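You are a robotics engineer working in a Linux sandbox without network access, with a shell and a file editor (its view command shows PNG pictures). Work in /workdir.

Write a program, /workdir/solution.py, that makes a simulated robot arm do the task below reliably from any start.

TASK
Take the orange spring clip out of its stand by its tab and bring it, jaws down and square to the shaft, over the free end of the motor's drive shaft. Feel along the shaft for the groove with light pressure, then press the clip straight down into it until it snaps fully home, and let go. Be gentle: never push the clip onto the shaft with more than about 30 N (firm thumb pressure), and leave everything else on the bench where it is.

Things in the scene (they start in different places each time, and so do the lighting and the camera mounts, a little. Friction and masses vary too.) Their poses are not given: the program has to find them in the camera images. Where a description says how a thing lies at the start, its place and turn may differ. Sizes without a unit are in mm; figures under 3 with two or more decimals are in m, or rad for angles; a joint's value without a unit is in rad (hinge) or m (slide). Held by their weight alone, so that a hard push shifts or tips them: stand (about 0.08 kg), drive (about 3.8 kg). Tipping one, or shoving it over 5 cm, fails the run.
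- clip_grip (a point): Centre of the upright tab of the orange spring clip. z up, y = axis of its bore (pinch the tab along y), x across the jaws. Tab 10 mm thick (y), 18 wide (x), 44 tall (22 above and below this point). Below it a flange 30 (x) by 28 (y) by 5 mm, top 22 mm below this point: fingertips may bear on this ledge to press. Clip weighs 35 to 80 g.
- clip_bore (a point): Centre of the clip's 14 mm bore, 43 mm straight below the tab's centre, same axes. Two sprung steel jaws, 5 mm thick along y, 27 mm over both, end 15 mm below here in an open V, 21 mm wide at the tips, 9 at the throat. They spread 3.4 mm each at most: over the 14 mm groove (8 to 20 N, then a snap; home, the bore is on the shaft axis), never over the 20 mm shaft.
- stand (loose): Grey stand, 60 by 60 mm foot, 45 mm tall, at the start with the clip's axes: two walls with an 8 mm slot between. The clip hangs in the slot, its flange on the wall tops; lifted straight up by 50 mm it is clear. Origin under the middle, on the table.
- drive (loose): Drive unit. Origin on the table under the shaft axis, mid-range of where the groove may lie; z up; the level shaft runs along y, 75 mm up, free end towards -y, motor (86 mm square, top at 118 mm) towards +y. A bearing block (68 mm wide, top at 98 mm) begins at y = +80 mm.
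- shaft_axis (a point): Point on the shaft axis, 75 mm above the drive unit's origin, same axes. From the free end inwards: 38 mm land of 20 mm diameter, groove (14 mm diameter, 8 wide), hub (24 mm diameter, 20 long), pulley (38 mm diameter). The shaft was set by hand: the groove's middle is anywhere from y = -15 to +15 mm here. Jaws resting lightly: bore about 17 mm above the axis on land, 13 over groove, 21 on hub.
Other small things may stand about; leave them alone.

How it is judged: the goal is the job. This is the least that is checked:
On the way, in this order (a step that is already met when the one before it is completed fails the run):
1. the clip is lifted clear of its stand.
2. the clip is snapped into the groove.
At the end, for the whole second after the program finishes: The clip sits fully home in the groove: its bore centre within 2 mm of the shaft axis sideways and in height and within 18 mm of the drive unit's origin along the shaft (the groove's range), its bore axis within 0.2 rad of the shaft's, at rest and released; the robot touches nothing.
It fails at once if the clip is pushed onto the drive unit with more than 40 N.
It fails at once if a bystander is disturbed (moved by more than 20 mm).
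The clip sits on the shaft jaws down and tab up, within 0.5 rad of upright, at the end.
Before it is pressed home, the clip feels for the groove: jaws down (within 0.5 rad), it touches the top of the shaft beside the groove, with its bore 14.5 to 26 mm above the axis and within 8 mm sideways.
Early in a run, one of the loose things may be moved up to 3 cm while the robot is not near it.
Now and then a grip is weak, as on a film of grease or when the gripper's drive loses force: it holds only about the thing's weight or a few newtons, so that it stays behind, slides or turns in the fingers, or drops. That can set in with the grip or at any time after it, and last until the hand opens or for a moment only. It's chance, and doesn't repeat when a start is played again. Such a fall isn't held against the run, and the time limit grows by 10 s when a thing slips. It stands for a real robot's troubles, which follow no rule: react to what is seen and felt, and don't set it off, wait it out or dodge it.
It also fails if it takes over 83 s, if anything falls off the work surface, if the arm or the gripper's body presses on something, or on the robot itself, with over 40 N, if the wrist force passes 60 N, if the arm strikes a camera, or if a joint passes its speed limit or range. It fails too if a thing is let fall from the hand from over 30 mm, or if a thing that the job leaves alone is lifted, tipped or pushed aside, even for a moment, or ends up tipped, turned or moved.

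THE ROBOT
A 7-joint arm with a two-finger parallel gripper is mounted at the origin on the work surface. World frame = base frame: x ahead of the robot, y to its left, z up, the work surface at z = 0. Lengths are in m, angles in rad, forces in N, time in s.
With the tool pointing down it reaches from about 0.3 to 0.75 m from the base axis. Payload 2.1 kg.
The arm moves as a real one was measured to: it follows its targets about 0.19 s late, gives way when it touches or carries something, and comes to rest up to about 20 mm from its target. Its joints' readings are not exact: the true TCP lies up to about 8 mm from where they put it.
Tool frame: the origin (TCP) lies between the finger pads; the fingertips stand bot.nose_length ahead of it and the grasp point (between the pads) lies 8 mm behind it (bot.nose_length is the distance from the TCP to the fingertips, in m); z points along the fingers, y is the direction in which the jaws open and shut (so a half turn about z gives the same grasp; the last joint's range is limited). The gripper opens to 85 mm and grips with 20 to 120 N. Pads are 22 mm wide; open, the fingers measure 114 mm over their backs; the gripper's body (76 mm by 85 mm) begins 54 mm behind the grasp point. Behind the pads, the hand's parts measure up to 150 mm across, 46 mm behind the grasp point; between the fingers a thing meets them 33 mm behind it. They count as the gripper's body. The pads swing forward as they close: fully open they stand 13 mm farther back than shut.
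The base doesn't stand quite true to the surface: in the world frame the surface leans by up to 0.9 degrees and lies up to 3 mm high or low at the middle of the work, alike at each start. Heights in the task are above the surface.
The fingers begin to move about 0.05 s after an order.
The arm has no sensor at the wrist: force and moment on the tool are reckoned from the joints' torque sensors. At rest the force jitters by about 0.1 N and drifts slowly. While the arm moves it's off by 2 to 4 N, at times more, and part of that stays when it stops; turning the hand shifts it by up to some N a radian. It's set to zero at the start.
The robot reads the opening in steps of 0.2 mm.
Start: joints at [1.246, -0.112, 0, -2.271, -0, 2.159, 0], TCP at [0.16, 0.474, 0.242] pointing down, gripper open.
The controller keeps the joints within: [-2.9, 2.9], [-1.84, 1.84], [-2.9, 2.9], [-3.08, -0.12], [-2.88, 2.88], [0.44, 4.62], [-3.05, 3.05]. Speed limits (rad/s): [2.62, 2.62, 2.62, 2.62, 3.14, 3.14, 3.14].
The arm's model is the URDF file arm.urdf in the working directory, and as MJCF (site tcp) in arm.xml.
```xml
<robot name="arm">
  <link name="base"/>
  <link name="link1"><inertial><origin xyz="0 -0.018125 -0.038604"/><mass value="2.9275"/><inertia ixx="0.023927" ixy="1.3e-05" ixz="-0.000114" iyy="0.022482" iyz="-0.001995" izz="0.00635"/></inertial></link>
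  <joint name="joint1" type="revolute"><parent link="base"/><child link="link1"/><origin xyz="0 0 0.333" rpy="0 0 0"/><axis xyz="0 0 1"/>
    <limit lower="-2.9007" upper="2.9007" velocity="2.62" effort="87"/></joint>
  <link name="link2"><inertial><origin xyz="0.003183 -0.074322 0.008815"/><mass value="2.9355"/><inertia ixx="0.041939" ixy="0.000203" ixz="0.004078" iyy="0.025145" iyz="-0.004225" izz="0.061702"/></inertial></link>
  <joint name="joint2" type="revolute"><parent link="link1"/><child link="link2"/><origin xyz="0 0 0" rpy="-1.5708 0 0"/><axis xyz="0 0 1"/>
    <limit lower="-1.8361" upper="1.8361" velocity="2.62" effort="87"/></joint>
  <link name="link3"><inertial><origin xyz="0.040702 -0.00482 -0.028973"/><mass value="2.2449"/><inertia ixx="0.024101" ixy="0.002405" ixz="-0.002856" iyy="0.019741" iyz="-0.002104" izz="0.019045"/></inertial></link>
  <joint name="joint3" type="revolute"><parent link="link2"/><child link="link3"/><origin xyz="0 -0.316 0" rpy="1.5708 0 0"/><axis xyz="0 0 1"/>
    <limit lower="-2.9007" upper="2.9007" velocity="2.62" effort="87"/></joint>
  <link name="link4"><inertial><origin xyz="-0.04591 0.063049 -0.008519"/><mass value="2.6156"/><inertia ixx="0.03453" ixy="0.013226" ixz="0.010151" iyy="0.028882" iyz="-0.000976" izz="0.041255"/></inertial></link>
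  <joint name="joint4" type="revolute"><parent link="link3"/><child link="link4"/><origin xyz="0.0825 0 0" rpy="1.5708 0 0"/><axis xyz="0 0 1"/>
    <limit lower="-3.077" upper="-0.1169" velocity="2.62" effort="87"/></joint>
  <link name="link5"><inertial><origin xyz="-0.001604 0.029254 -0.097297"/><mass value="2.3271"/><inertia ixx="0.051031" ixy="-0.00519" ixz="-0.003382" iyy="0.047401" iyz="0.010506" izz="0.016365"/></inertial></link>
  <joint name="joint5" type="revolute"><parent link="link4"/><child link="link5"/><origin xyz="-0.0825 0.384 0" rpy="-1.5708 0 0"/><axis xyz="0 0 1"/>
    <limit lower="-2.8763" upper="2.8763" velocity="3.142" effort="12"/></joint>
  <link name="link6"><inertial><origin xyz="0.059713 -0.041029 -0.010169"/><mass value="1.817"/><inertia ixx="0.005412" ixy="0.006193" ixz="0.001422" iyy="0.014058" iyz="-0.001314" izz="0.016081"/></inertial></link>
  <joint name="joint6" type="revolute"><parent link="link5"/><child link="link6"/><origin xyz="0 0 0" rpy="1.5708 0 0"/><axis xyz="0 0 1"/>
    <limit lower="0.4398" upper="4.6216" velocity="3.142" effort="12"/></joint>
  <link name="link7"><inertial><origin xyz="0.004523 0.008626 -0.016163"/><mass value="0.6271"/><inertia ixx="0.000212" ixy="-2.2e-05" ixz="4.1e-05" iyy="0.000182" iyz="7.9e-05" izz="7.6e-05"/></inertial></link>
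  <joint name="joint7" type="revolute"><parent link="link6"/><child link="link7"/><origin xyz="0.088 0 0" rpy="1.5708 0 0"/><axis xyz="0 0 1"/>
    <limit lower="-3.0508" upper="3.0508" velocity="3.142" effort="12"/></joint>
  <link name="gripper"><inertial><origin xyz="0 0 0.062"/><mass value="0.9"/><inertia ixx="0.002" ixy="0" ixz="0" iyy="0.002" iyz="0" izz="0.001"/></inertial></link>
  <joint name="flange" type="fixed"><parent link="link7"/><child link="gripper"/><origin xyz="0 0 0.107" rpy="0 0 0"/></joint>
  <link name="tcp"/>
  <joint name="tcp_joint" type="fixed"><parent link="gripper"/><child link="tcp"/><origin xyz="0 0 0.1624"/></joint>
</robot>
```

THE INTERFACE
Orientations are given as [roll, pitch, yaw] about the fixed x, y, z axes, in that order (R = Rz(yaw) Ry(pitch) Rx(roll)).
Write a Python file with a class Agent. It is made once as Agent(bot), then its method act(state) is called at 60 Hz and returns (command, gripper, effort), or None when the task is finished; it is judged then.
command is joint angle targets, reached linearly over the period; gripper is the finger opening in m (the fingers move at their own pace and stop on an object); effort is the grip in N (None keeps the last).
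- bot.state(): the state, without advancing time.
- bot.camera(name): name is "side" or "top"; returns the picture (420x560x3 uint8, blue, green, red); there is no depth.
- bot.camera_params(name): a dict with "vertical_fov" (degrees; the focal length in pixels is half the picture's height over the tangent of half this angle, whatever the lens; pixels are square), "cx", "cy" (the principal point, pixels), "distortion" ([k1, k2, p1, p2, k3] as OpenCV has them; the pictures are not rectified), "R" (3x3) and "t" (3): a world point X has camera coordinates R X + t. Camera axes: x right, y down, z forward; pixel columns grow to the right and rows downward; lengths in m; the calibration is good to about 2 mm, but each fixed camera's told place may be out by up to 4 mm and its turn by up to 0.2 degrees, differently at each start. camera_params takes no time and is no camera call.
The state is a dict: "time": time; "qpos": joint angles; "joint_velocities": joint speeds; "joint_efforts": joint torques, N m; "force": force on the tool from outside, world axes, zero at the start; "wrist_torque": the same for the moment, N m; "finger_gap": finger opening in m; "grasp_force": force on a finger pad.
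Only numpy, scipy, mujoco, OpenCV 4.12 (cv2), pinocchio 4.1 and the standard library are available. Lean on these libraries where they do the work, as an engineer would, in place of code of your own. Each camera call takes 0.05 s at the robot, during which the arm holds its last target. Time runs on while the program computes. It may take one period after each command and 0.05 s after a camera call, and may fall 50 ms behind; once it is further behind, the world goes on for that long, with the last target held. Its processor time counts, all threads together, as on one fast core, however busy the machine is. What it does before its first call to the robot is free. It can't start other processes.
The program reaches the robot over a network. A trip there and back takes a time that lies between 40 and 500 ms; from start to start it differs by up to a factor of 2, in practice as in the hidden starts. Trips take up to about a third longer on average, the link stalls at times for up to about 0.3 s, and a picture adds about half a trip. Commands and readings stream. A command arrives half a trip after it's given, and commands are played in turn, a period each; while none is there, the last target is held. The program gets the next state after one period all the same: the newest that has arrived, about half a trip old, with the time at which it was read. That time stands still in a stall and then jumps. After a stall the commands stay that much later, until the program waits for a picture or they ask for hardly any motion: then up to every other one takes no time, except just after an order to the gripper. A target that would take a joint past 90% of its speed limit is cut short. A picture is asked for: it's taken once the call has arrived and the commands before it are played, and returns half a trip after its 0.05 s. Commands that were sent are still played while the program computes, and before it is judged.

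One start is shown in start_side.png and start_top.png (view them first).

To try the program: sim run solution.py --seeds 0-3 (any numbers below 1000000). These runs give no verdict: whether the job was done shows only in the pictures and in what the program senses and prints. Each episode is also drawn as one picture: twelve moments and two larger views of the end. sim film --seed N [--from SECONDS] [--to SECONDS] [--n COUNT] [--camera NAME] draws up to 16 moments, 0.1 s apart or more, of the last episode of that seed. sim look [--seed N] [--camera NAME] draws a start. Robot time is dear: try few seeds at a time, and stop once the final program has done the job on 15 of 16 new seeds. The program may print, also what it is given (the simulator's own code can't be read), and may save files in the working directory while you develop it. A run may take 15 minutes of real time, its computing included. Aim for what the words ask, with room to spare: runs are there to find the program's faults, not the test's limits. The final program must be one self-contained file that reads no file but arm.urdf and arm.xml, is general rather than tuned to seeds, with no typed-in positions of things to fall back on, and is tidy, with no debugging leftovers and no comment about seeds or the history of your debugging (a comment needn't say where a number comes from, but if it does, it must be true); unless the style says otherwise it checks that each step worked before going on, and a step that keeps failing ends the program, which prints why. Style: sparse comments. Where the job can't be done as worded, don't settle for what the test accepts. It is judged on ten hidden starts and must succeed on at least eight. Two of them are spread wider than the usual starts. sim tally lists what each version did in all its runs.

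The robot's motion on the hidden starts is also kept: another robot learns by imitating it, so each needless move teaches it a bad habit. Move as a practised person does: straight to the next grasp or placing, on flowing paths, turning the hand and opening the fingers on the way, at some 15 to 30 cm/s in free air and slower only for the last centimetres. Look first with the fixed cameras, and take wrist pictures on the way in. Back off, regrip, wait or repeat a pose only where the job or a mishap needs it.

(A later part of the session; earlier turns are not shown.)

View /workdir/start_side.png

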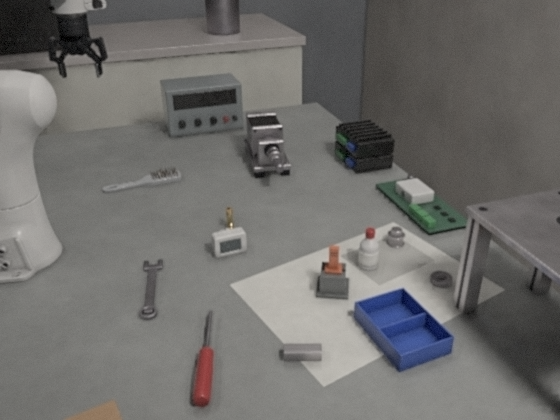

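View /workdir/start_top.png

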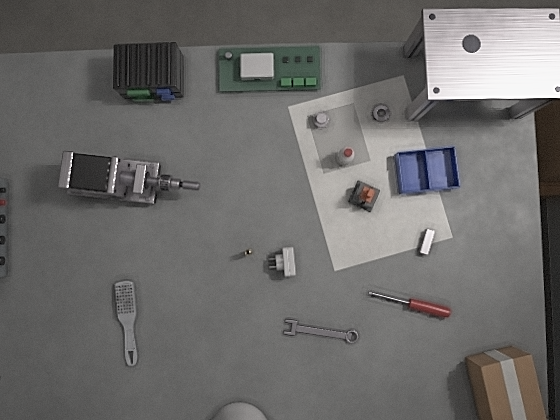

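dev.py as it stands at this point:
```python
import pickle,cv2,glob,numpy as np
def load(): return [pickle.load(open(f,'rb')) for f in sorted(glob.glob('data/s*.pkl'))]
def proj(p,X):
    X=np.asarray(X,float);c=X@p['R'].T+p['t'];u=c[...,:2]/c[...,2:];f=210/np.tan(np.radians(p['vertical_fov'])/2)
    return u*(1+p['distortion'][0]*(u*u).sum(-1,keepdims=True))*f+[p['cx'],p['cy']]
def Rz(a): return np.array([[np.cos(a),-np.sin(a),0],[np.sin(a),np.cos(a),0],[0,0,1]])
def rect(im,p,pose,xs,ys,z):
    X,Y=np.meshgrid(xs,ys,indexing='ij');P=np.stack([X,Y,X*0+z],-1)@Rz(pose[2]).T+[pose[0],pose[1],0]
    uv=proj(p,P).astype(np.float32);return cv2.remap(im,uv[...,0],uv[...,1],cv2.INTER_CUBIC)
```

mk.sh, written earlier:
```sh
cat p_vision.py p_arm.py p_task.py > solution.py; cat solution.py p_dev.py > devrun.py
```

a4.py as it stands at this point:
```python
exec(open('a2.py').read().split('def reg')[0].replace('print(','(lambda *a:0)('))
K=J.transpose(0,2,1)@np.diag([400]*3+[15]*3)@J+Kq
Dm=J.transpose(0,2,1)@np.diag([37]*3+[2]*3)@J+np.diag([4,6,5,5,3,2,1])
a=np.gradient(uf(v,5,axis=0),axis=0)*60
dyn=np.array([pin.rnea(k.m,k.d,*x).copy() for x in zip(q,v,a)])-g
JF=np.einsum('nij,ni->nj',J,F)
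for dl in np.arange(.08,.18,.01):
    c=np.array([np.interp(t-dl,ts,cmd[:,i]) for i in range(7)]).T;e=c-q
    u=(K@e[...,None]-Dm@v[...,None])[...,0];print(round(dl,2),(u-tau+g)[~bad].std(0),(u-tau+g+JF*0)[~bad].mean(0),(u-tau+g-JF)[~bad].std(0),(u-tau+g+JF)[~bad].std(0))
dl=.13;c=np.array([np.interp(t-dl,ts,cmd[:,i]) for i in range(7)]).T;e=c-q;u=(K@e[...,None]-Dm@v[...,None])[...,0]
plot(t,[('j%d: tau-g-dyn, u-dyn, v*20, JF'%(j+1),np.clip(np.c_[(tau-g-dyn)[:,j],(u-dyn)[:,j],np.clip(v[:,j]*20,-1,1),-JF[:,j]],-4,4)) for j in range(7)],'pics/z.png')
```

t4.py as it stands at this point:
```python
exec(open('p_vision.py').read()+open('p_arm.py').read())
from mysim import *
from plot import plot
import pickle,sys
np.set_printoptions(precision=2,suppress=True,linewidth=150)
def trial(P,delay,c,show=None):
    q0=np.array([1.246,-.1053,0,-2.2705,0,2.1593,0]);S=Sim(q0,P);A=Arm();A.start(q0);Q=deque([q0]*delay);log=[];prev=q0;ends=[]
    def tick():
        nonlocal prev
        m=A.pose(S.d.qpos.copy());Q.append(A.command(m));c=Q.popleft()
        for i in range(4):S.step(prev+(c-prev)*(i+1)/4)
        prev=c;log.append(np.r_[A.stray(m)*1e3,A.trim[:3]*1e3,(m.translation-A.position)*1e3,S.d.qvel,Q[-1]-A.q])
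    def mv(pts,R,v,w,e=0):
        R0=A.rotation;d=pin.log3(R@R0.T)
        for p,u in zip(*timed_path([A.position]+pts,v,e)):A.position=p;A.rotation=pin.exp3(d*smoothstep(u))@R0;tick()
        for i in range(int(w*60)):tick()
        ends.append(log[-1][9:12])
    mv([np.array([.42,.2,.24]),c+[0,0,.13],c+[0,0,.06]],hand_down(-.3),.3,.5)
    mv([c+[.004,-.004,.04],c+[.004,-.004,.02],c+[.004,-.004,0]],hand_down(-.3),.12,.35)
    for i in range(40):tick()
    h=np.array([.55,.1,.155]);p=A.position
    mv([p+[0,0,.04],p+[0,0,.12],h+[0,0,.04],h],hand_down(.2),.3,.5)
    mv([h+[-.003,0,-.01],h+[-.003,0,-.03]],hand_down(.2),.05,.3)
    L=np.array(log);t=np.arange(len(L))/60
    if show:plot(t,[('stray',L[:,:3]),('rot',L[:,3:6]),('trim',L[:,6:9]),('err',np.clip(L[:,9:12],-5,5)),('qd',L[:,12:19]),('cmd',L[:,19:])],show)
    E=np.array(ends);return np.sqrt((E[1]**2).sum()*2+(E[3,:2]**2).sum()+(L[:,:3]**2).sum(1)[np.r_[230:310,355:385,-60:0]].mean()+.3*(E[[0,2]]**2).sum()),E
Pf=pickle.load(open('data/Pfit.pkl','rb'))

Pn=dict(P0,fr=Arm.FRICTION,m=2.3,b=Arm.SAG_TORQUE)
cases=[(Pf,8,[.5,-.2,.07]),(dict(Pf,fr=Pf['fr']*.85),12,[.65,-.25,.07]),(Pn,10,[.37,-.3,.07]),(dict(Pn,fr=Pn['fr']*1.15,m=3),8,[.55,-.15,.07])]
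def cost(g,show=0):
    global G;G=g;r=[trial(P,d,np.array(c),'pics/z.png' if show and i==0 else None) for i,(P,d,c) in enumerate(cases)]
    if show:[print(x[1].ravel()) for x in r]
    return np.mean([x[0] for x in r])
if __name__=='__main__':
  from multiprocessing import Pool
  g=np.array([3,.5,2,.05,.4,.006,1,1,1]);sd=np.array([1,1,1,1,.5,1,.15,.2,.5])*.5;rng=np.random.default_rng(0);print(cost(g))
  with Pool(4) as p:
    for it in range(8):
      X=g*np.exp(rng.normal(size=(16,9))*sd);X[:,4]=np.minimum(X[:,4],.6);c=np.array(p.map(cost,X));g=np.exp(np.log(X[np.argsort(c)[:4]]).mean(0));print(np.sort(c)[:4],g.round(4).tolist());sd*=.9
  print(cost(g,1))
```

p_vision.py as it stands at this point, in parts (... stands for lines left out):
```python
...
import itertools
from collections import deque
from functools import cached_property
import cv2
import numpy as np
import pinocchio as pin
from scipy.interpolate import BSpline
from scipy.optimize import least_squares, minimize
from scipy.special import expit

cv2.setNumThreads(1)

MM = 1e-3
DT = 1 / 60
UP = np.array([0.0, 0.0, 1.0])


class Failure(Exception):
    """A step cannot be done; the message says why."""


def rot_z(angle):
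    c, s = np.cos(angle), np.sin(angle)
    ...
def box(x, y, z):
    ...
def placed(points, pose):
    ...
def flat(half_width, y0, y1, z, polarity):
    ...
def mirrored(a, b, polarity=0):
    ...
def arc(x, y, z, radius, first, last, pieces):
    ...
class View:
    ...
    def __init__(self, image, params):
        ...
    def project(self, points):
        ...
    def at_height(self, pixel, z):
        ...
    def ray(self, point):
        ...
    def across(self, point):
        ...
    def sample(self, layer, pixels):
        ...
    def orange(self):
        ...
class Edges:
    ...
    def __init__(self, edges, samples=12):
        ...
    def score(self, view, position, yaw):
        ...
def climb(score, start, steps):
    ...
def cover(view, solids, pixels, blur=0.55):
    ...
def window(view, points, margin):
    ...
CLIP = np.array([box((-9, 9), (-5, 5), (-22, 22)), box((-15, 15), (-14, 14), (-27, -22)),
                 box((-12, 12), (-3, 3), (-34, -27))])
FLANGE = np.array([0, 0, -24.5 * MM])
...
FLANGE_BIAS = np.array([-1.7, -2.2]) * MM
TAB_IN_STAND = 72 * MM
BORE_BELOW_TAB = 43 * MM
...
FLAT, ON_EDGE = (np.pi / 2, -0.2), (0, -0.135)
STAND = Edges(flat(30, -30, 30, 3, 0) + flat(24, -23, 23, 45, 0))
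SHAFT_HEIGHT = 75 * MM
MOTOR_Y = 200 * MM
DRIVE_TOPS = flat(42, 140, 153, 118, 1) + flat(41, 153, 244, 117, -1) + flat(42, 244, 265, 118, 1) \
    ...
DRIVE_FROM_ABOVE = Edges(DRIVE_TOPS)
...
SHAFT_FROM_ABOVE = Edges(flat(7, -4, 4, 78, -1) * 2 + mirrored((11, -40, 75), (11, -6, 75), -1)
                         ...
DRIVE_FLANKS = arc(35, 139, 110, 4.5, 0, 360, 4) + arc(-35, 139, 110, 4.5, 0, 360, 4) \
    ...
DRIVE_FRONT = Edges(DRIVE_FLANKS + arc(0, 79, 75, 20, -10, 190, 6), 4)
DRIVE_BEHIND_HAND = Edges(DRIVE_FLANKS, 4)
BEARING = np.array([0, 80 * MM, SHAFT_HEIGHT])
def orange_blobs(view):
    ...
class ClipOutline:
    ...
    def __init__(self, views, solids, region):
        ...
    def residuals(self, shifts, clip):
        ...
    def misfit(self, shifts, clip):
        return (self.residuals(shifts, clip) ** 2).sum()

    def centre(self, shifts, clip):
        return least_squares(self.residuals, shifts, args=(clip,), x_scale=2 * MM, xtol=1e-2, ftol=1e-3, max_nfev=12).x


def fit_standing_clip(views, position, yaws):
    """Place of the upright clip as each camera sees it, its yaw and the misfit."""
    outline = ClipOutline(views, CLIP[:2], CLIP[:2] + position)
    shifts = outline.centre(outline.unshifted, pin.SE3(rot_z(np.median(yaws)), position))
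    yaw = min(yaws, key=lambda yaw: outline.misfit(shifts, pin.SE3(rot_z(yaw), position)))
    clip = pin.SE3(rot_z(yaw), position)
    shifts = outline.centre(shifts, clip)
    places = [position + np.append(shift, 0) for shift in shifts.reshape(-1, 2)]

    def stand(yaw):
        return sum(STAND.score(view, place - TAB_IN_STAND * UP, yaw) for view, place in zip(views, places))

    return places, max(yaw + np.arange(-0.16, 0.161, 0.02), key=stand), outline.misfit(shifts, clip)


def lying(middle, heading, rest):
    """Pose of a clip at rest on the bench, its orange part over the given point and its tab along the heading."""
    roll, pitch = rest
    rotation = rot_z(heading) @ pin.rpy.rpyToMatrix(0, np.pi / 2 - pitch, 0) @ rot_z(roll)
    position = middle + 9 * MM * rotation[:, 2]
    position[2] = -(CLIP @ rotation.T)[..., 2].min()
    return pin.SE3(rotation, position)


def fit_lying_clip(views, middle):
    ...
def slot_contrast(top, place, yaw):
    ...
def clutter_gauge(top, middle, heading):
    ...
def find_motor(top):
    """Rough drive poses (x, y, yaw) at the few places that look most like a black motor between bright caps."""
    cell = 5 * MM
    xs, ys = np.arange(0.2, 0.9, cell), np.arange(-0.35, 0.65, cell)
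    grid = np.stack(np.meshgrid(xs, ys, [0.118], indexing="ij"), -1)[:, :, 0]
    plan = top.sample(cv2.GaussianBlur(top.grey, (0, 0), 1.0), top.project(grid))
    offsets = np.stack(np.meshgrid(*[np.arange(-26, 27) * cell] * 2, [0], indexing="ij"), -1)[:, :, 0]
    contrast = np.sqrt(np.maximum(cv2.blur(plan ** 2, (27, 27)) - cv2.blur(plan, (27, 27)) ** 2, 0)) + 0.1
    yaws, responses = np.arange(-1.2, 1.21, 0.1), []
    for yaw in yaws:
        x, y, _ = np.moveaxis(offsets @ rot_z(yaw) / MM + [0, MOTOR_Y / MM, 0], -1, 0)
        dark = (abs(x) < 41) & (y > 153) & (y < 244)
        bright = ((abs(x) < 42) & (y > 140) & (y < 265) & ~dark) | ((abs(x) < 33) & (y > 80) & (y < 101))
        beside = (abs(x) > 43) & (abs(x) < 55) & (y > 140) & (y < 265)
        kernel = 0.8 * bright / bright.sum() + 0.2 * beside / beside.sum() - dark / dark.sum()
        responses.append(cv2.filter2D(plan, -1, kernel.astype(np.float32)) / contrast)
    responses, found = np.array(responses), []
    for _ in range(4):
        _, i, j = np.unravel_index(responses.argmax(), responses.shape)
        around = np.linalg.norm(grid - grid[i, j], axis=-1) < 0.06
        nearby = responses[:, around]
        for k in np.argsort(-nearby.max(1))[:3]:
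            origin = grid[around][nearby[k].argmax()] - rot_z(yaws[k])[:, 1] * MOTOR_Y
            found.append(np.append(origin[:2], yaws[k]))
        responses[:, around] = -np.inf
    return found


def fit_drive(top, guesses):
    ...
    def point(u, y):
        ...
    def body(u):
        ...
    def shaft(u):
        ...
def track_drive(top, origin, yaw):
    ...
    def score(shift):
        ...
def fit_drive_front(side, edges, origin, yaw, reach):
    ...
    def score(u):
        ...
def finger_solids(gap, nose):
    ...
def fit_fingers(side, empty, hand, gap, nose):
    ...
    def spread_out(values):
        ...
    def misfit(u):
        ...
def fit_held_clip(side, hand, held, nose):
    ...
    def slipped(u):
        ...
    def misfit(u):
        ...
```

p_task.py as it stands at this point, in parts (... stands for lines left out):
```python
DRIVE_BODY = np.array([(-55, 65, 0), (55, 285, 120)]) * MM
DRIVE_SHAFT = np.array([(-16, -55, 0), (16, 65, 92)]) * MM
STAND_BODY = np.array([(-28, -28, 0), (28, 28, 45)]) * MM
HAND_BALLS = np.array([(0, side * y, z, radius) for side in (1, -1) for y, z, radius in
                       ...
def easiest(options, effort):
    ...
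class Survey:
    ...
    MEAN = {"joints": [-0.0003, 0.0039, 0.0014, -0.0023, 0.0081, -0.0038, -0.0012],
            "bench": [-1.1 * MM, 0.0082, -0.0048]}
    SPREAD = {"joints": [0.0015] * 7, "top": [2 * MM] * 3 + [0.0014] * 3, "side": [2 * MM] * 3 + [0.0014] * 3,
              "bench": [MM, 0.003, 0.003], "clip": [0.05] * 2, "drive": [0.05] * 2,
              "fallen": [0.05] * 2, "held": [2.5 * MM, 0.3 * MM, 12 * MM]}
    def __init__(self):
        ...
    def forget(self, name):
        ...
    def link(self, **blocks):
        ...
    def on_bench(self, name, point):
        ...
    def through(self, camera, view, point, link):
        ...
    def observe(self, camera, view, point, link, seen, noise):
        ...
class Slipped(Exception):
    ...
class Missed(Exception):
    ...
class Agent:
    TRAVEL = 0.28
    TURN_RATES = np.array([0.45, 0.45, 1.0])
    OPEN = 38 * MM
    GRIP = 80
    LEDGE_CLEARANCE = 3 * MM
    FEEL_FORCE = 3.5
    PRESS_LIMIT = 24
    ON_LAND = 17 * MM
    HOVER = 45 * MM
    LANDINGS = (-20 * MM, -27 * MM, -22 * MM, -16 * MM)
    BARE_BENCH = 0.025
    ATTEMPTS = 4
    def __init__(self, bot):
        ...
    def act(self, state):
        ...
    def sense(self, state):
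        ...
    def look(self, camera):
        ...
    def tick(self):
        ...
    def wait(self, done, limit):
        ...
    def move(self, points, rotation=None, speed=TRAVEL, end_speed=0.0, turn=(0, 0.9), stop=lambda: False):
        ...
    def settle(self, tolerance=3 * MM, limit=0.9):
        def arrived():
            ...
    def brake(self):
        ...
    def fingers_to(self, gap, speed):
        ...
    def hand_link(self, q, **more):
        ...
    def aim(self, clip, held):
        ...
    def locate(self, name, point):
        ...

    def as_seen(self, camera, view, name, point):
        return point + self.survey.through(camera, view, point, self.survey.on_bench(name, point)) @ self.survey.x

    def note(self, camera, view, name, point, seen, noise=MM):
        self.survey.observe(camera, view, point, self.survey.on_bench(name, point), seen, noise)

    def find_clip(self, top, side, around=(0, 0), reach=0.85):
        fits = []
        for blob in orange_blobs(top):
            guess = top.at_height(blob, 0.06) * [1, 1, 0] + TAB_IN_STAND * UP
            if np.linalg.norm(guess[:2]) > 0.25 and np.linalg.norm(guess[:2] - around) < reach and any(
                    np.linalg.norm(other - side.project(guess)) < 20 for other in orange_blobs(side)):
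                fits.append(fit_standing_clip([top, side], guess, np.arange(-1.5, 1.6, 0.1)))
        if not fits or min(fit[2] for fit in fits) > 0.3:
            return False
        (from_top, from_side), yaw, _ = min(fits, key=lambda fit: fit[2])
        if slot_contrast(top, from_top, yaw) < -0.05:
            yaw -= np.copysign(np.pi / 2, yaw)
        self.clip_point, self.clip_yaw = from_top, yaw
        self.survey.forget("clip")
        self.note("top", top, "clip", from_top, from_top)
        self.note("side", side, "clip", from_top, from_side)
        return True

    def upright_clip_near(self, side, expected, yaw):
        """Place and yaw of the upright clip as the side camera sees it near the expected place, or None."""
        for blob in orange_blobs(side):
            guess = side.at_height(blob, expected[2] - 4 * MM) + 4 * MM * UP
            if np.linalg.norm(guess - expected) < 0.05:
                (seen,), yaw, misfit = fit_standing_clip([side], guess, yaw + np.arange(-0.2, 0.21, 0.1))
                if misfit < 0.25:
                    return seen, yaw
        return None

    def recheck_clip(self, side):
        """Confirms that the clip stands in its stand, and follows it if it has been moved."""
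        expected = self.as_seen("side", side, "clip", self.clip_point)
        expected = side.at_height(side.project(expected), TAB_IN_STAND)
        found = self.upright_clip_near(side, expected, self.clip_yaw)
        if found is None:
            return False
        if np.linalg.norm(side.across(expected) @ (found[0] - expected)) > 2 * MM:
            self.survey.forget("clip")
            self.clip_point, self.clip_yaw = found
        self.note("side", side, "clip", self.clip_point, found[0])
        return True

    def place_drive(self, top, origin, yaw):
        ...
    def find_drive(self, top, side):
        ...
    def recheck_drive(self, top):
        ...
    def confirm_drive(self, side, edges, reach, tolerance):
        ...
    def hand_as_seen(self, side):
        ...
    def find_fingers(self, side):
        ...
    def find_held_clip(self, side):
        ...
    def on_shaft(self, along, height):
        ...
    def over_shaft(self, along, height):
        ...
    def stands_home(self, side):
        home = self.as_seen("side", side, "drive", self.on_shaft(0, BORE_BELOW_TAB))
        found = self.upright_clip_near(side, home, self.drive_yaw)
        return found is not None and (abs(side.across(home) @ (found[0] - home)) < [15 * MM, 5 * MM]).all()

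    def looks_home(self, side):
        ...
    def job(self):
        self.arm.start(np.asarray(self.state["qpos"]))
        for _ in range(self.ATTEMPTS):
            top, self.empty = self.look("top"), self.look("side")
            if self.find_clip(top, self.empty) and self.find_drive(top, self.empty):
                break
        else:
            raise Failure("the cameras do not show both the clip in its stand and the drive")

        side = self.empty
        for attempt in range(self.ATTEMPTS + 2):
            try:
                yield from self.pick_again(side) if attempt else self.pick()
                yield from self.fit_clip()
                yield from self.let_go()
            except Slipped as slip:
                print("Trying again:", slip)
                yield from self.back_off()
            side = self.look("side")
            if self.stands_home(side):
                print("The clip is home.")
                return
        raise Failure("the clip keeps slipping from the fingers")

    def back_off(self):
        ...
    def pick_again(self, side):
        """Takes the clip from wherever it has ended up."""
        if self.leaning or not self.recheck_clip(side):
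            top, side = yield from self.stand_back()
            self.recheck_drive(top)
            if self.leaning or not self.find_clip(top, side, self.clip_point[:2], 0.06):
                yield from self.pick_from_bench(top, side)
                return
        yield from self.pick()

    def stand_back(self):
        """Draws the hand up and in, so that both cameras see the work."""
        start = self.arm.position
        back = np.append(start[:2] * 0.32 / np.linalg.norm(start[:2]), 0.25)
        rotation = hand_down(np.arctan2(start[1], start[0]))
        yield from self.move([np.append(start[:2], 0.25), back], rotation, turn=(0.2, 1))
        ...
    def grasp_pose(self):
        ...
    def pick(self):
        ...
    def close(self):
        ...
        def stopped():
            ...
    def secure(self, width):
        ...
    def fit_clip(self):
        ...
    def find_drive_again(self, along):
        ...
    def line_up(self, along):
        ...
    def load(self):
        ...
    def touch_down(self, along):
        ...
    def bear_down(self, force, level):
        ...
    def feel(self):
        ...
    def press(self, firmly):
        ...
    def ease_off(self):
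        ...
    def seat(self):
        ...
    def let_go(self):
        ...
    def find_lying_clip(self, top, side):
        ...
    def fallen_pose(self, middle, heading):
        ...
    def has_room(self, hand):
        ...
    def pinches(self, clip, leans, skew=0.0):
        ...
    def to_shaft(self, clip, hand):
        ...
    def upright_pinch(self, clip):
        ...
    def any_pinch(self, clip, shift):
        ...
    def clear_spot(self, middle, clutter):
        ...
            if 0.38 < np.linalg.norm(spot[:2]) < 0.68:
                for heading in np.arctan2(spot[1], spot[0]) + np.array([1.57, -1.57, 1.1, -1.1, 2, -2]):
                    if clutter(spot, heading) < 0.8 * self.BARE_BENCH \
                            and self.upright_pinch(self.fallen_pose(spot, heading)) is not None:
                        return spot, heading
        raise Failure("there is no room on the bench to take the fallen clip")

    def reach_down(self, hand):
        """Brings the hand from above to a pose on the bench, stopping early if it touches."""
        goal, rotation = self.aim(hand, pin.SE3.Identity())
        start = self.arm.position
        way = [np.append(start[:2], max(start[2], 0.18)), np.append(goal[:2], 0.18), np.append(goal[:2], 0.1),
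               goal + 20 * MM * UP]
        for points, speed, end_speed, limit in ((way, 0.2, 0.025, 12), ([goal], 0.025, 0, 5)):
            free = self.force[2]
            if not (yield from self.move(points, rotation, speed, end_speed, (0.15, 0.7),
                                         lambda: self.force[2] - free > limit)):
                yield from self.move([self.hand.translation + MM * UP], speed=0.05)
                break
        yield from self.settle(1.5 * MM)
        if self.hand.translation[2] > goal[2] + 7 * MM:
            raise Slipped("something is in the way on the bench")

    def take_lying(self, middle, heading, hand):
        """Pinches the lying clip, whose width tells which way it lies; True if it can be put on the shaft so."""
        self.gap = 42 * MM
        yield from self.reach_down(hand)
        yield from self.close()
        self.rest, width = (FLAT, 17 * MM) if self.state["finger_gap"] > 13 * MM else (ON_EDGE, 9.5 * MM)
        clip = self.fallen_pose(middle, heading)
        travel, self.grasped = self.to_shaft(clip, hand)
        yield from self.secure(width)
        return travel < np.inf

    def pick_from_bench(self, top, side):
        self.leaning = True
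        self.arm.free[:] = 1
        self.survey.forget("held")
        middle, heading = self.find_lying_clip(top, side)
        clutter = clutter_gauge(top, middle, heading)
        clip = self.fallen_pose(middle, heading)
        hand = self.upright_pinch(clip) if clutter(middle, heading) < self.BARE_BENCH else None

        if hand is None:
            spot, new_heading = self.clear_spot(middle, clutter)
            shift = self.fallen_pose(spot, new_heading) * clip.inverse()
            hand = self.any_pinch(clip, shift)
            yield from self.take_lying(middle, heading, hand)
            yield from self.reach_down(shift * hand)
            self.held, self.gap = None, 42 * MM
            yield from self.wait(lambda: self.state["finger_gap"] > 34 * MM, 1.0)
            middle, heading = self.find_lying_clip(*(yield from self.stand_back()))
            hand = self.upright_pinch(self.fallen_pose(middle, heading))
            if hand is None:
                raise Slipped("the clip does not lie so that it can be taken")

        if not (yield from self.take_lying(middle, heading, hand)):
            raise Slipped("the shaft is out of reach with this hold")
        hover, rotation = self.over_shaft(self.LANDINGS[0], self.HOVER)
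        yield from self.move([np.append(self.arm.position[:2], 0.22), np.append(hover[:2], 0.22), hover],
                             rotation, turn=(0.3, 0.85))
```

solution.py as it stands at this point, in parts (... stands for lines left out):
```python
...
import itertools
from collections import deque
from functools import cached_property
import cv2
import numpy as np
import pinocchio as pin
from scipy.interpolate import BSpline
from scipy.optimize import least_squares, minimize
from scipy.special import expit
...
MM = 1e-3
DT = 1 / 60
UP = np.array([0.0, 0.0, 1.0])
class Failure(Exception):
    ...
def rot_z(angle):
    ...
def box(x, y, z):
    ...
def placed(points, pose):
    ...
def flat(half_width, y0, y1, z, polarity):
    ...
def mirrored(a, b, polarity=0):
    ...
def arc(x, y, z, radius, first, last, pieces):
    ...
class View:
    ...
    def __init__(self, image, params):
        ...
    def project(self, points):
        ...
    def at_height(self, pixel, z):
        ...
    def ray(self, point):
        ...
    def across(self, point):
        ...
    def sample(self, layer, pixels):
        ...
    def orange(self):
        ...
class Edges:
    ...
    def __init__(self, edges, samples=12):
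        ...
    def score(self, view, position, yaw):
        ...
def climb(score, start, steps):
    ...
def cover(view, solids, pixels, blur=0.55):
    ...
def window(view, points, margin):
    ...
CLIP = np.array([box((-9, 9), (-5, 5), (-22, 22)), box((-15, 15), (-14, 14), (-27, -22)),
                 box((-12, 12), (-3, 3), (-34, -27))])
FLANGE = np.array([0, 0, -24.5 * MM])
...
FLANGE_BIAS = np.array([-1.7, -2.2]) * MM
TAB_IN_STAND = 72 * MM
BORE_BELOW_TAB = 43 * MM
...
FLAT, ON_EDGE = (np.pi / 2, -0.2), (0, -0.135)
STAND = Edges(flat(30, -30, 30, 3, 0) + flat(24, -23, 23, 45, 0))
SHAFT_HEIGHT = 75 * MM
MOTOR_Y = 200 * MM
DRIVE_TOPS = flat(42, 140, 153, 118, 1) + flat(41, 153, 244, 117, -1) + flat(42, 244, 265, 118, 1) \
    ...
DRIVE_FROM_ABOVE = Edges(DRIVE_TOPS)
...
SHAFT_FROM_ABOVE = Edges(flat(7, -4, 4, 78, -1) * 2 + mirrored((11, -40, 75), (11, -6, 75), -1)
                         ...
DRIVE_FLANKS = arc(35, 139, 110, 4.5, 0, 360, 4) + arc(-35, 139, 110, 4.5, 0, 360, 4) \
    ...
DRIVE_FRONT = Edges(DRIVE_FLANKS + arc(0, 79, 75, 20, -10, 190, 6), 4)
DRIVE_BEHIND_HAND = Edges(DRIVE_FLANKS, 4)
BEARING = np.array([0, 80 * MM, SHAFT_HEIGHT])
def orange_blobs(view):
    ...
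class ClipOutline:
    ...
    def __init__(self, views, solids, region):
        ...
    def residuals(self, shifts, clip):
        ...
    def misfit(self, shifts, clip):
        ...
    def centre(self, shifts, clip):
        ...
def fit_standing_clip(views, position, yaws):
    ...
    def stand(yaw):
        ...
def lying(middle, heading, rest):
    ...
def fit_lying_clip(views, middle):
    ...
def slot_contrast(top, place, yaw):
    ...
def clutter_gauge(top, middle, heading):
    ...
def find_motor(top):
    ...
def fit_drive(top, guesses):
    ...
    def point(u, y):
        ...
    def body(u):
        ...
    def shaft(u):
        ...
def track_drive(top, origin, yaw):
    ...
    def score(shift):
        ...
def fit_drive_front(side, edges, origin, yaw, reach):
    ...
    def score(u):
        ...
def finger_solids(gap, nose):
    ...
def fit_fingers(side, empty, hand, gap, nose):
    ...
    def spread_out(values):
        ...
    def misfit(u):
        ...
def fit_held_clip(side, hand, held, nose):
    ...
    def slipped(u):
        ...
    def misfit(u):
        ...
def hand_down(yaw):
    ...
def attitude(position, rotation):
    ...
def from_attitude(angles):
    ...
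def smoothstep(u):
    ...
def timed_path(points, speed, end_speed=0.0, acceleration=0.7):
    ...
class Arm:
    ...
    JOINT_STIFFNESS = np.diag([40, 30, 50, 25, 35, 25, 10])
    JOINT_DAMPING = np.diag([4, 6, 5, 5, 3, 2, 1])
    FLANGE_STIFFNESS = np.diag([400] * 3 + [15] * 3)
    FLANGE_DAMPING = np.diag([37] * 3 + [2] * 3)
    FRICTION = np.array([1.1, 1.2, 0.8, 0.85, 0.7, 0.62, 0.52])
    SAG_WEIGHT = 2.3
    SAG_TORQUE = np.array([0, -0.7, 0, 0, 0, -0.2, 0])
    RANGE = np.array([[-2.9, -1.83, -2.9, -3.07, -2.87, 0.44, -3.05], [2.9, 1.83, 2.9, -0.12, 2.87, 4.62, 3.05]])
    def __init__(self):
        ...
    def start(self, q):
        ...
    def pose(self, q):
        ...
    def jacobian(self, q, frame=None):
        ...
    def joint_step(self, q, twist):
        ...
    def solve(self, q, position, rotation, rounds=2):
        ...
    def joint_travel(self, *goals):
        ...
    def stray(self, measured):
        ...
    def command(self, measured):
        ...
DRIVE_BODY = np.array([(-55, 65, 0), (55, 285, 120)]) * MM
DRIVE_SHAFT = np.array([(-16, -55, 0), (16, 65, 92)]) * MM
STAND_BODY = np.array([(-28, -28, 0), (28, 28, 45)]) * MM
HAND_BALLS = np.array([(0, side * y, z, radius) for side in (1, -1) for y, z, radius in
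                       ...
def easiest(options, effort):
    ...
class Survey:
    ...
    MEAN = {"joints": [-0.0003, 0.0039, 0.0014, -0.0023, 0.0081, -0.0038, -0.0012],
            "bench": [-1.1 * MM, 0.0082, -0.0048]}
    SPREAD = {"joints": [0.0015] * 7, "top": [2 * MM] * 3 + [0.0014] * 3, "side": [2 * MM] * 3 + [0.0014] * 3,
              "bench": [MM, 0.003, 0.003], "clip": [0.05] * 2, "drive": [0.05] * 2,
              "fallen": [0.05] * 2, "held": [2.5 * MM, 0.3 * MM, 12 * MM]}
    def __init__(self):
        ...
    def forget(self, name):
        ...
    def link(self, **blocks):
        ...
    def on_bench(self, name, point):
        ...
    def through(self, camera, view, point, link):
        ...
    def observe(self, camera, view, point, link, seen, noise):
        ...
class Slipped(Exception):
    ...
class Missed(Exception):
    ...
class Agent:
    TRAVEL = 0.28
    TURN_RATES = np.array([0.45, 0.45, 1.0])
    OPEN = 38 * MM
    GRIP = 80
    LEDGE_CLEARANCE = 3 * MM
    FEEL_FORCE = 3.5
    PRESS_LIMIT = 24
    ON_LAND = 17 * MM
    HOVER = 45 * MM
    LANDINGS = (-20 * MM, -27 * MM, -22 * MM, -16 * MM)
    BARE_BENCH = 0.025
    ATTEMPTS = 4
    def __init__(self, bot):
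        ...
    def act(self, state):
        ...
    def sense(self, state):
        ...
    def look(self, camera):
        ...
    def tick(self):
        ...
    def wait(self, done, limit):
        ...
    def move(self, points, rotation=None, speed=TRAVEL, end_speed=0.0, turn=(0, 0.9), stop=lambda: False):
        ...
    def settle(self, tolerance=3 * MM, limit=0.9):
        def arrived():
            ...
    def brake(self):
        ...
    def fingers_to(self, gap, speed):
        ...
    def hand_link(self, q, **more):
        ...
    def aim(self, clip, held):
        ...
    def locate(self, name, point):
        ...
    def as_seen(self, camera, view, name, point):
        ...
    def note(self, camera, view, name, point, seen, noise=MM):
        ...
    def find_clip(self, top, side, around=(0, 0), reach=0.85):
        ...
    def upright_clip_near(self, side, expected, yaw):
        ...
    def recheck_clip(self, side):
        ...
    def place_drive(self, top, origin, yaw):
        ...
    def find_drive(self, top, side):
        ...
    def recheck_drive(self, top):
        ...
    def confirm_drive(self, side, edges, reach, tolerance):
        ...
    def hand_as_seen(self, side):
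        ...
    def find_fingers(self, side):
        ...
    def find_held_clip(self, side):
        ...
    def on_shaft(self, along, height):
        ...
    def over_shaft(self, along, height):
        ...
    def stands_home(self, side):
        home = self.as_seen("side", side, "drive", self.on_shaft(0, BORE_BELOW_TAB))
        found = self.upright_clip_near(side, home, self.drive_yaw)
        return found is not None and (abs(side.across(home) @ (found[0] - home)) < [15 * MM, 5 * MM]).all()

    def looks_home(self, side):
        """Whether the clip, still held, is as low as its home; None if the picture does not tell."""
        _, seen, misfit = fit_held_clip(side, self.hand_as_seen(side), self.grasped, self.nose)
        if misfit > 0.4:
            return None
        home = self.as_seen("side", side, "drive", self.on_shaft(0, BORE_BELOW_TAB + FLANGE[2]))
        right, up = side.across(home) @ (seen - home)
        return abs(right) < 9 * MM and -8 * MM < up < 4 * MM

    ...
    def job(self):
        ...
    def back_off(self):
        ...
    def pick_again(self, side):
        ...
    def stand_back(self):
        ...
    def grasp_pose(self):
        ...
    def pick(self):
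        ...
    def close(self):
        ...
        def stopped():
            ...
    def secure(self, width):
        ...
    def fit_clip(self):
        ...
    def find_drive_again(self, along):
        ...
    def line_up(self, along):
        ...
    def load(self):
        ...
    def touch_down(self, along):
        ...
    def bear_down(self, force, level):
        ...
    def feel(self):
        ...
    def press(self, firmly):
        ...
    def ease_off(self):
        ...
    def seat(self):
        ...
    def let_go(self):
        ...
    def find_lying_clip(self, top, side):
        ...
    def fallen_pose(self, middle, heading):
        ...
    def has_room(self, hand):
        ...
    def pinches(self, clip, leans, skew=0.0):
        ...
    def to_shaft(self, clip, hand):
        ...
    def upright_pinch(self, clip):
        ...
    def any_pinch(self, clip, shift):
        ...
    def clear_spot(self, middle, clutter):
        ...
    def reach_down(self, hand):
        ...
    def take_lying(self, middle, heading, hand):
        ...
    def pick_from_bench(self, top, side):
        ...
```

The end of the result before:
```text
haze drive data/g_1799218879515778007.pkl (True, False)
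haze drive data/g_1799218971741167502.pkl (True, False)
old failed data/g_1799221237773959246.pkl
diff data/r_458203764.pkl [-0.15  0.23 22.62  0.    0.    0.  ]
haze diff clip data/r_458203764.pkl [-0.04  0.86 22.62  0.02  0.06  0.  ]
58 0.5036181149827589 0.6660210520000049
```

```bash
cd /workdir && cat > t13.py <<'E'
exec(open('t12.py').read().split('bad=0')[0])
from dev import rect
f,ti,tp,si,sp=[s for s in S if '458203764' in s[0]][0]
import solution as N
for M in (O,N):
    top,side=M.View(ti,tp),M.View(si,sp)
    for blob in M.orange_blobs(top):
        g=top.at_height(blob,.06)*[1,1,0]+TAB_IN_STAND*UP
        if any(np.linalg.norm(o-side.project(g))<20 for o in M.orange_blobs(side)):
            r=M.fit_standing_clip([top,side],g,np.arange(-1.5,1.6,.1));print(M.__name__,r,M.slot_contrast(top,r[0][0],r[1]))
            ol=M.ClipOutline([top,side],CLIP[:2],CLIP[:2]+g);sh=np.concatenate([(p-g)[:2] for p in r[0]])
            ys=np.arange(-1.5,1.6,.1)
            print(np.array([ol.misfit(sh,pin.SE3(rot_z(y),g)) for y in ys])*10)
            print(np.array([sum(STAND.score(v,p-TAB_IN_STAND*UP,y) for v,p in zip((top,side),r[0])) for y in ys]))
            print(np.array([slot_contrast(top,r[0][0],y) for y in ys]));p=r[0][0]
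out=[]
for v in(top,side):
    x,y=v.project(p).astype(int)
    for im in(v.image,cv2.cvtColor(np.clip(v.orange*200,0,255).astype(np.uint8),8)):out.append(cv2.resize(im[y-25:y+35,x-30:x+30],None,fx=5,fy=5,interpolation=cv2.INTER_CUBIC))
cv2.imwrite('pics/z.png',np.hstack(out))
for f,ti,tp,si,sp in S:
    if '879515778007' in f or '971741167502' in f:
        top=View(ti,tp);r=fit_drive(top,find_motor(top));print(r)
        for k in range(5):
            h=View(haze(ti,top,r[0]+[0,.08,.07],.62),tp);print('  ',fit_drive(h,find_motor(h)))
E
python t13.py
```

View /workdir/pics/z.png

```text
sol_v11 ([array([ 0.56, -0.31,  0.07]), array([ 0.56, -0.31,  0.07])], np.float64(-0.19999999999999893), np.float64(0.08889187604015412)) 0.5958307
[1.01 0.99 0.98 0.96 0.94 0.91 0.89 0.89 0.89 0.9  0.92 0.92 0.89 0.89 0.89 0.9  0.92 0.94 0.96 0.98 1.   1.04 1.11 1.2  1.32 1.48 1.71 1.63 1.36 1.18 1.08]
[2.8  2.47 2.19 1.93 1.74 1.58 1.57 1.7  1.89 2.14 2.53 3.02 3.49 3.73 3.53 3.01 2.62 2.31 2.01 1.77 1.6  1.56 1.65 1.78 1.97 2.26 2.65 3.17 3.63 3.74 3.44]
[ 0.08  0.17  0.13  0.1   0.07 -0.   -0.08 -0.15 -0.18 -0.19 -0.16  0.13  0.55  0.6   0.52  0.14 -0.11 -0.17 -0.12 -0.09 -0.05  0.02  0.1   0.16  0.19  0.19  0.11 -0.28
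 -0.58 -0.58 -0.47]
solution ([array([ 0.56, -0.31,  0.07]), array([ 0.56, -0.31,  0.07])], np.float64(-0.6399999999999996), np.float64(0.0990875589146965)) -0.18527794
[1.11 1.1  1.09 1.08 1.06 1.02 1.   0.99 1.   1.   1.01 1.02 1.   1.   1.01 1.03 1.05 1.08 1.1  1.11 1.13 1.17 1.23 1.32 1.43 1.59 1.83 1.74 1.46 1.27 1.17]
[2.8  2.48 2.19 1.93 1.74 1.59 1.56 1.71 1.9  2.15 2.54 3.03 3.5  3.72 3.52 3.   2.63 2.31 2.02 1.78 1.61 1.55 1.66 1.79 1.97 2.28 2.67 3.18 3.63 3.74 3.45]
[ 0.09  0.17  0.13  0.09  0.05 -0.02 -0.09 -0.14 -0.19 -0.18 -0.17  0.12  0.54  0.58  0.49  0.16 -0.12 -0.17 -0.11 -0.09 -0.02  0.04  0.11  0.16  0.19  0.19  0.11 -0.26
 -0.58 -0.56 -0.48]
(array([ 0.58, -0.06,  0.  ]), np.float64(0.09518534771877833), np.float64(-0.008844256551037337), (np.float64(2.434877300589145), np.float64(2.6280536226498046)))
   (array([ 0.58, -0.06,  0.  ]), np.float64(0.09578536876702555), np.float64(-0.009233349890818782), (np.float64(1.8153992302167217), np.float64(1.5881910765904992)))
   (array([ 0.58, -0.06,  0.  ]), np.float64(0.09634080172168802), np.float64(-0.009287243460929575), (np.float64(1.9597748820945056), np.float64(1.412164451536018)))
   (array([ 0.58, -0.06,  0.  ]), np.float64(0.09537305088022807), np.float64(-0.009161448746057295), (np.float64(1.9439663847246254), np.float64(1.6552793997590225)))
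   (array([ 0.58, -0.06,  0.  ]), np.float64(0.09535652024685874), np.float64(-0.009252648354642087), (np.float64(1.7977857282204828), np.float64(1.4167946916469751)))
   (array([ 0.58, -0.06,  0.  ]), np.float64(0.09556665472053606), np.float64(-0.009257544686198884), (np.float64(1.6773959970312375), np.float64(1.5641771468684058)))
(array([0.45, 0.12, 0.  ]), np.float64(0.23981377609691265), np.float64(-0.007481576253887894), (np.float64(2.501636520276149), np.float64(2.5932781768596236)))
   (array([0.45, 0.12, 0.  ]), np.float64(0.24039038229215468), np.float64(-0.007883857746201879), (np.float64(1.856765463306637), np.float64(1.6510210716472005)))
   (array([0.45, 0.12, 0.  ]), np.float64(0.24040446812350458), np.float64(-0.007879501370867476), (np.float64(2.146714305765438), np.float64(1.5021942016107896)))
   (array([ 0.87, -0.01,  0.  ]), np.float64(0.01117650461176185), np.float64(-0.0020704927325677627), (np.float64(0.6624649530017137), np.float64(0.73512210838125)))
   (array([0.45, 0.12, 0.  ]), np.float64(0.24000191766796905), np.float64(-0.007807338905675173), (np.float64(1.8456552861577713), np.float64(1.4898810481075626)))
   (array([ 0.87, -0.01,  0.  ]), np.float64(0.0024799274960951587), np.float64(-0.0017910081658584652), (np.float64(0.6976179362160996), np.float64(0.7533742511147001)))
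```

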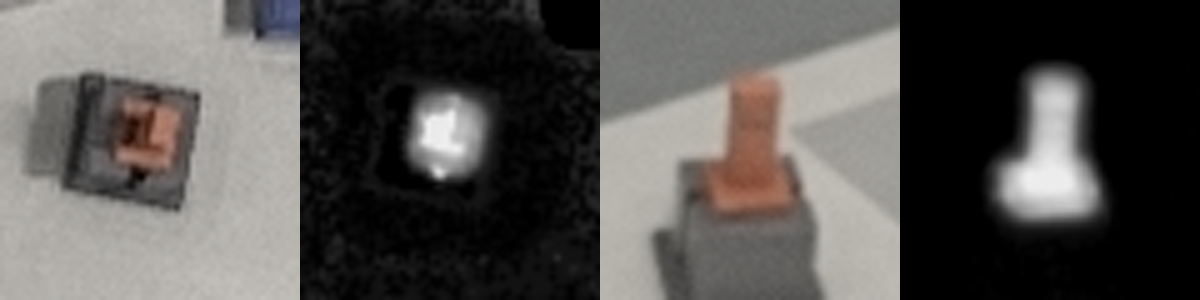

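```bash
cd /workdir && python - <<'E'
s=open('p_vision.py').read()
def rep(a,b):
    global s
    assert s.count(a)==1,(s.count(a),a)
    s=s.replace(a,b)
a=s.index("def fit_standing_clip");b=s.index("def lying(")
s=s[:a]+'''def fit_standing_clip(views, position, yaw, span):
    """Place of the upright clip as each camera sees it, its stand's yaw within span of the guess, and the misfit."""
    def stand(yaw):
        return sum(STAND.score(view, place - TAB_IN_STAND * UP, yaw) for view, place in zip(views, places))

    outline = ClipOutline(views, CLIP[:2], CLIP[:2] + position)
    shifts, yaws = outline.unshifted, yaw + np.arange(-span, span + 0.01, 0.02)
    for _ in range(2):
        clip = pin.SE3(rot_z(yaw), position)
        shifts = outline.centre(shifts, clip)
        places = [position + np.append(shift, 0) for shift in shifts.reshape(-1, 2)]
        yaw = max(yaws, key=stand)
    return places, yaw, outline.misfit(shifts, clip)


'''+s[b:]
rep('''        responses.append(cv2.filter2D(plan, -1, kernel.astype(np.float32)) / contrast)
''','''        in_reach = np.linalg.norm((grid - rot_z(yaw)[:, 1] * MOTOR_Y)[..., :2], axis=-1) < REACH
        responses.append(in_reach * cv2.filter2D(plan, -1, kernel.astype(np.float32)) / contrast)
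''')
rep("    for _ in range(4):\n        _, i, j","    for _ in range(5):\n        _, i, j")
rep("np.argsort(-nearby.max(1))[:3]","np.argsort(-nearby.max(1))[:2]")
rep("UP = np.array([0.0, 0.0, 1.0])\n","UP = np.array([0.0, 0.0, 1.0])\nREACH = 0.83\n")
open('p_vision.py','w').write(s)
s=open('p_task.py').read()
rep("reach=0.85):","reach=REACH):")
rep("guess, np.arange(-1.5, 1.6, 0.1)))","guess, 0, 0.8))")
rep('''            yaw -= np.copysign(np.pi / 2, yaw)
        self.clip_point''','''            yaw -= np.copysign(np.pi / 2, yaw)
            (from_top, from_side), yaw, _ = fit_standing_clip([top, side], from_top, yaw, 0.06)
        self.clip_point''')
rep('''    def upright_clip_near(self, side, expected, yaw):''','''    def upright_clip_near(self, side, expected, yaw, span):''')
rep('''                (seen,), yaw, misfit = fit_standing_clip([side], guess, yaw + np.arange(-0.2, 0.21, 0.1))
                if misfit < 0.25:
                    return seen, yaw
''','''                (seen,), turned, misfit = fit_standing_clip([side], guess, yaw, span)
                if misfit < 0.25:
                    return seen, turned
''')
rep("side, expected, self.clip_yaw)","side, expected, self.clip_yaw, 0.3)")
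rep("side, home, self.drive_yaw)","side, home, self.drive_yaw, 0)")
rep('''            if self.leaning or not self.find_clip(''','''            if self.stands_home(side):
                return False
            if self.leaning or not self.find_clip(''') if 0 else None
open('p_task.py','w').write(s)
E
sh mk.sh; python t12.py; cat > t14.py <<'E'
exec(open('t12.py').read().split('S=[]')[0])
import solution as N
def agent(M,m,p):
    a=M.Agent(B());a.drive=pin.SE3(m['drive']);a.drive_yaw=np.arctan2(m['drive'][1,0],m['drive'][0,0]);a.groove=m['groove'];a.survey.x=p[6].copy();a.clip_point=m['clip'];a.clip_yaw=m['yaw'];a.sense(p[4])
    a.grasped=pin.SE3(hand_down(0),np.array([0,0,a.nose+.003-.022]));return a
for f in sorted(glob.glob('data/r_*')):
    L,P,m=pickle.load(open(f,'rb'))
    if any('take_lying' in l['tag'] or 'reach_down' in l['tag'] for l in L):
        print(f,'lying',end=' ')
        for i in range(2,len(P)-2):
            if P[i][1]=='top' and 'stand_back' in P[i][0]:
                for M in(O,N):
                    try:r=agent(M,m,P[i]).find_lying_clip(M.View(*P[i][2:4]),M.View(*P[i+1][2:4]));print((r[0][:2]*1e3).round(1),round(r[1],2),end=' ')
                    except Exception as e:print('X',end=' ')
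                break
        print(agent(N,m,P[-2]).stands_home(View(*P[-2][2:4])));continue
    if len(P[0][6])!=len(N.Survey().x):continue
    o=[]
    for p in P:
        if p[1]!='side' or not any(k in p[0] for k in('line_up','ease','let_go')):continue
        for M,h in((O,0),(N,0),(N,.55)):
            a=agent(M,m,p);v=M.View(*p[2:4]);home=a.as_seen('side',v,'drive',a.on_shaft(0,.0185))
            if h and '798585447' not in f:v=M.View(haze(p[2],v,home,h),p[3])
            if 'let_go' in p[0]:
                e=a.as_seen('side',v,'drive',a.on_shaft(0,.043));r=a.upright_clip_near(v,e,a.drive_yaw,*([0] if M is N else []));o.append('H%s'%(r and (v.across(e)@(r[0]-e)*1e3).round(0)))
            else:
                t,seen,mis=M.fit_held_clip(v,a.hand_as_seen(v),a.grasped,a.nose);e=home if 'ease' in p[0] else (a.hand_as_seen(v)*a.grasped).act(FLANGE)
                o.append('%s%.2f/%.1f'%(seen is not None and (v.across(e)@(seen-e)*1e3).round(0),mis,t))
        o.append('|')
    print(f[7:12],' '.join(o))
E
python t14.py
```

```text
haze drive data/g_1799218971741167502.pkl (True, False)
diff data/g_1799218983060834681.pkl [0.25 0.02 1.2  0.   0.   0.  ]
old failed data/g_1799221237773959246.pkl
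58 0.5599726431206903 1.0858068260000096
23936 
data/r_270052818.pkl lying [ 635.4 -114.6] 1.1 [ 635.4 -114.6] 1.1 False
32473 
data/r_333447606.pkl lying [ 483.1 -180.3] 3.9 [ 483.1 -180.3] 3.9 True
data/r_355938379.pkl lying [722.3 -48.7] 4.23 [722.3 -48.7] 4.23 True
data/r_518877771.pkl lying [600.2 -30.6] 1.8 [600.2 -30.6] 1.8 True
56137 [-1.  1.]0.04/-0.0 [-1.  1.]0.03/-0.0 [-1.  2.]0.04/-0.0 | [-1.  2.]0.04/0.0 [-1.  2.]0.03/0.0 [-1.  2.]0.04/0.0 | [-2.  1.]0.05/0.1 [-2.  2.]0.04/0.0 [-2.  2.]0.04/0.0 | [-1.  1.]0.03/-0.0 [-1.  1.]0.03/-0.0 [-1.  1.]0.05/-0.0 | H[-2. -3.] H[-2. -3.] H[-2. -1.] |
data/r_615432017.pkl lying [ 533.1 -189.8] 5.3 [ 533.1 -189.8] 5.3 False
68924 
data/r_752950471.pkl lying [ 671.9 -131.5] 0.46 [ 671.9 -131.4] 0.43 True
78976 
79858 Falseinf/0.0 [-0. -4.]0.04/0.1 [-0. -4.]0.04/0.1 | Falseinf/0.0 [4. 3.]0.04/0.0 [4. 3.]0.04/0.0 | HNone H[1. 0.] H[1. 0.] |
```

```bash
cd /workdir && sed -i 's/-8 \* MM < up < 4 \* MM/-8 * MM < up < 5.5 * MM/; s/\[15 \* MM, 5 \* MM\]/[15 * MM, 6 * MM]/' p_task.py && sh mk.sh && sed -i 's/a.survey.x=p\[6\].copy()/a.survey.x=p[6].copy() if len(p[6])==31 else np.insert(p[6],-3,[0,0])/; /if len(P\[0\]\[6\])!=/d' t14.py && python t14.py | grep -v lying | cut -c1-330; awk 'length>120' solution.py
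```

```text
11340 [-0.  1.]0.02/0.0 [-0.  1.]0.02/0.0 [-1.  1.]0.04/0.0 | [ 2. -1.]0.04/0.0 [ 2. -1.]0.04/0.0 [ 1. -0.]0.06/0.0 | H[ 0. -4.] H[ 0. -4.] H[ 0. -1.] |
14945 [-1.  2.]0.06/0.1 [-1.  2.]0.05/0.1 [-1.  2.]0.09/0.2 | [-4.  1.]0.06/0.1 [-4.  1.]0.06/0.1 [-9. -0.]0.19/0.6 | H[-5. -2.] H[-5. -2.] H[-5. -1.] |
23936 
32473 
45820 [ 2. -0.]0.02/-0.0 [ 2. -0.]0.02/-0.0 [2. 0.]0.03/-0.0 | [-0. -1.]0.03/-0.0 [-0. -1.]0.03/-0.0 [-1. -1.]0.04/-0.0 | H[-3. -4.] H[-3. -4.] H[-3. -2.] |
45877 
48454 
56137 [-1.  1.]0.04/-0.0 [-1.  1.]0.03/-0.0 [-0.  1.]0.04/-0.0 | [-1.  2.]0.04/0.0 [-1.  2.]0.03/0.0 [-1.  2.]0.05/0.1 | [-2.  1.]0.05/0.1 [-2.  2.]0.04/0.0 [-2.  2.]0.06/0.0 | [-1.  1.]0.03/-0.0 [-1.  1.]0.03/-0.0 [-1.  1.]0.05/-0.0 | H[-2. -3.] H[-2. -3.] H[-2. -1.] |
60779 
68924 
75256 [ 1. -1.]0.02/-0.0 [ 1. -1.]0.02/-0.0 [ 1. -0.]0.03/-0.0 | [-2. -0.]0.05/-0.0 [-2. -0.]0.05/-0.0 [-3. -0.]0.06/-0.0 | H[-4. -3.] H[-5. -3.] H[-4. -1.] |
78976 
79858 Falseinf/0.0 [-0. -4.]0.04/0.1 [-0. -4.]0.04/0.1 | Falseinf/0.0 [4. 3.]0.04/0.0 [4. 3.]0.04/0.0 | HNone H[1. 0.] H[1. 0.] |
81197 
87127 [-2.  2.]0.05/0.1 [-2.  2.]0.05/0.1 [-2.  2.]0.05/0.1 | [-1.  1.]0.04/0.0 [-1.  1.]0.03/0.0 [-1.  1.]0.06/0.0 | H[-1. -2.] H[-1. -2.] H[-2. -1.] |
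87752 
93709 
94933 
95808 [1. 0.]0.03/-0.0 [1. 0.]0.02/-0.0 [1. 0.]0.04/0.0 | [-3.  0.]0.03/0.0 [-3.  0.]0.03/0.0 [-3.  0.]0.04/0.0 | H[-3. -2.] H[-3. -2.] H[-3. -1.] |
```

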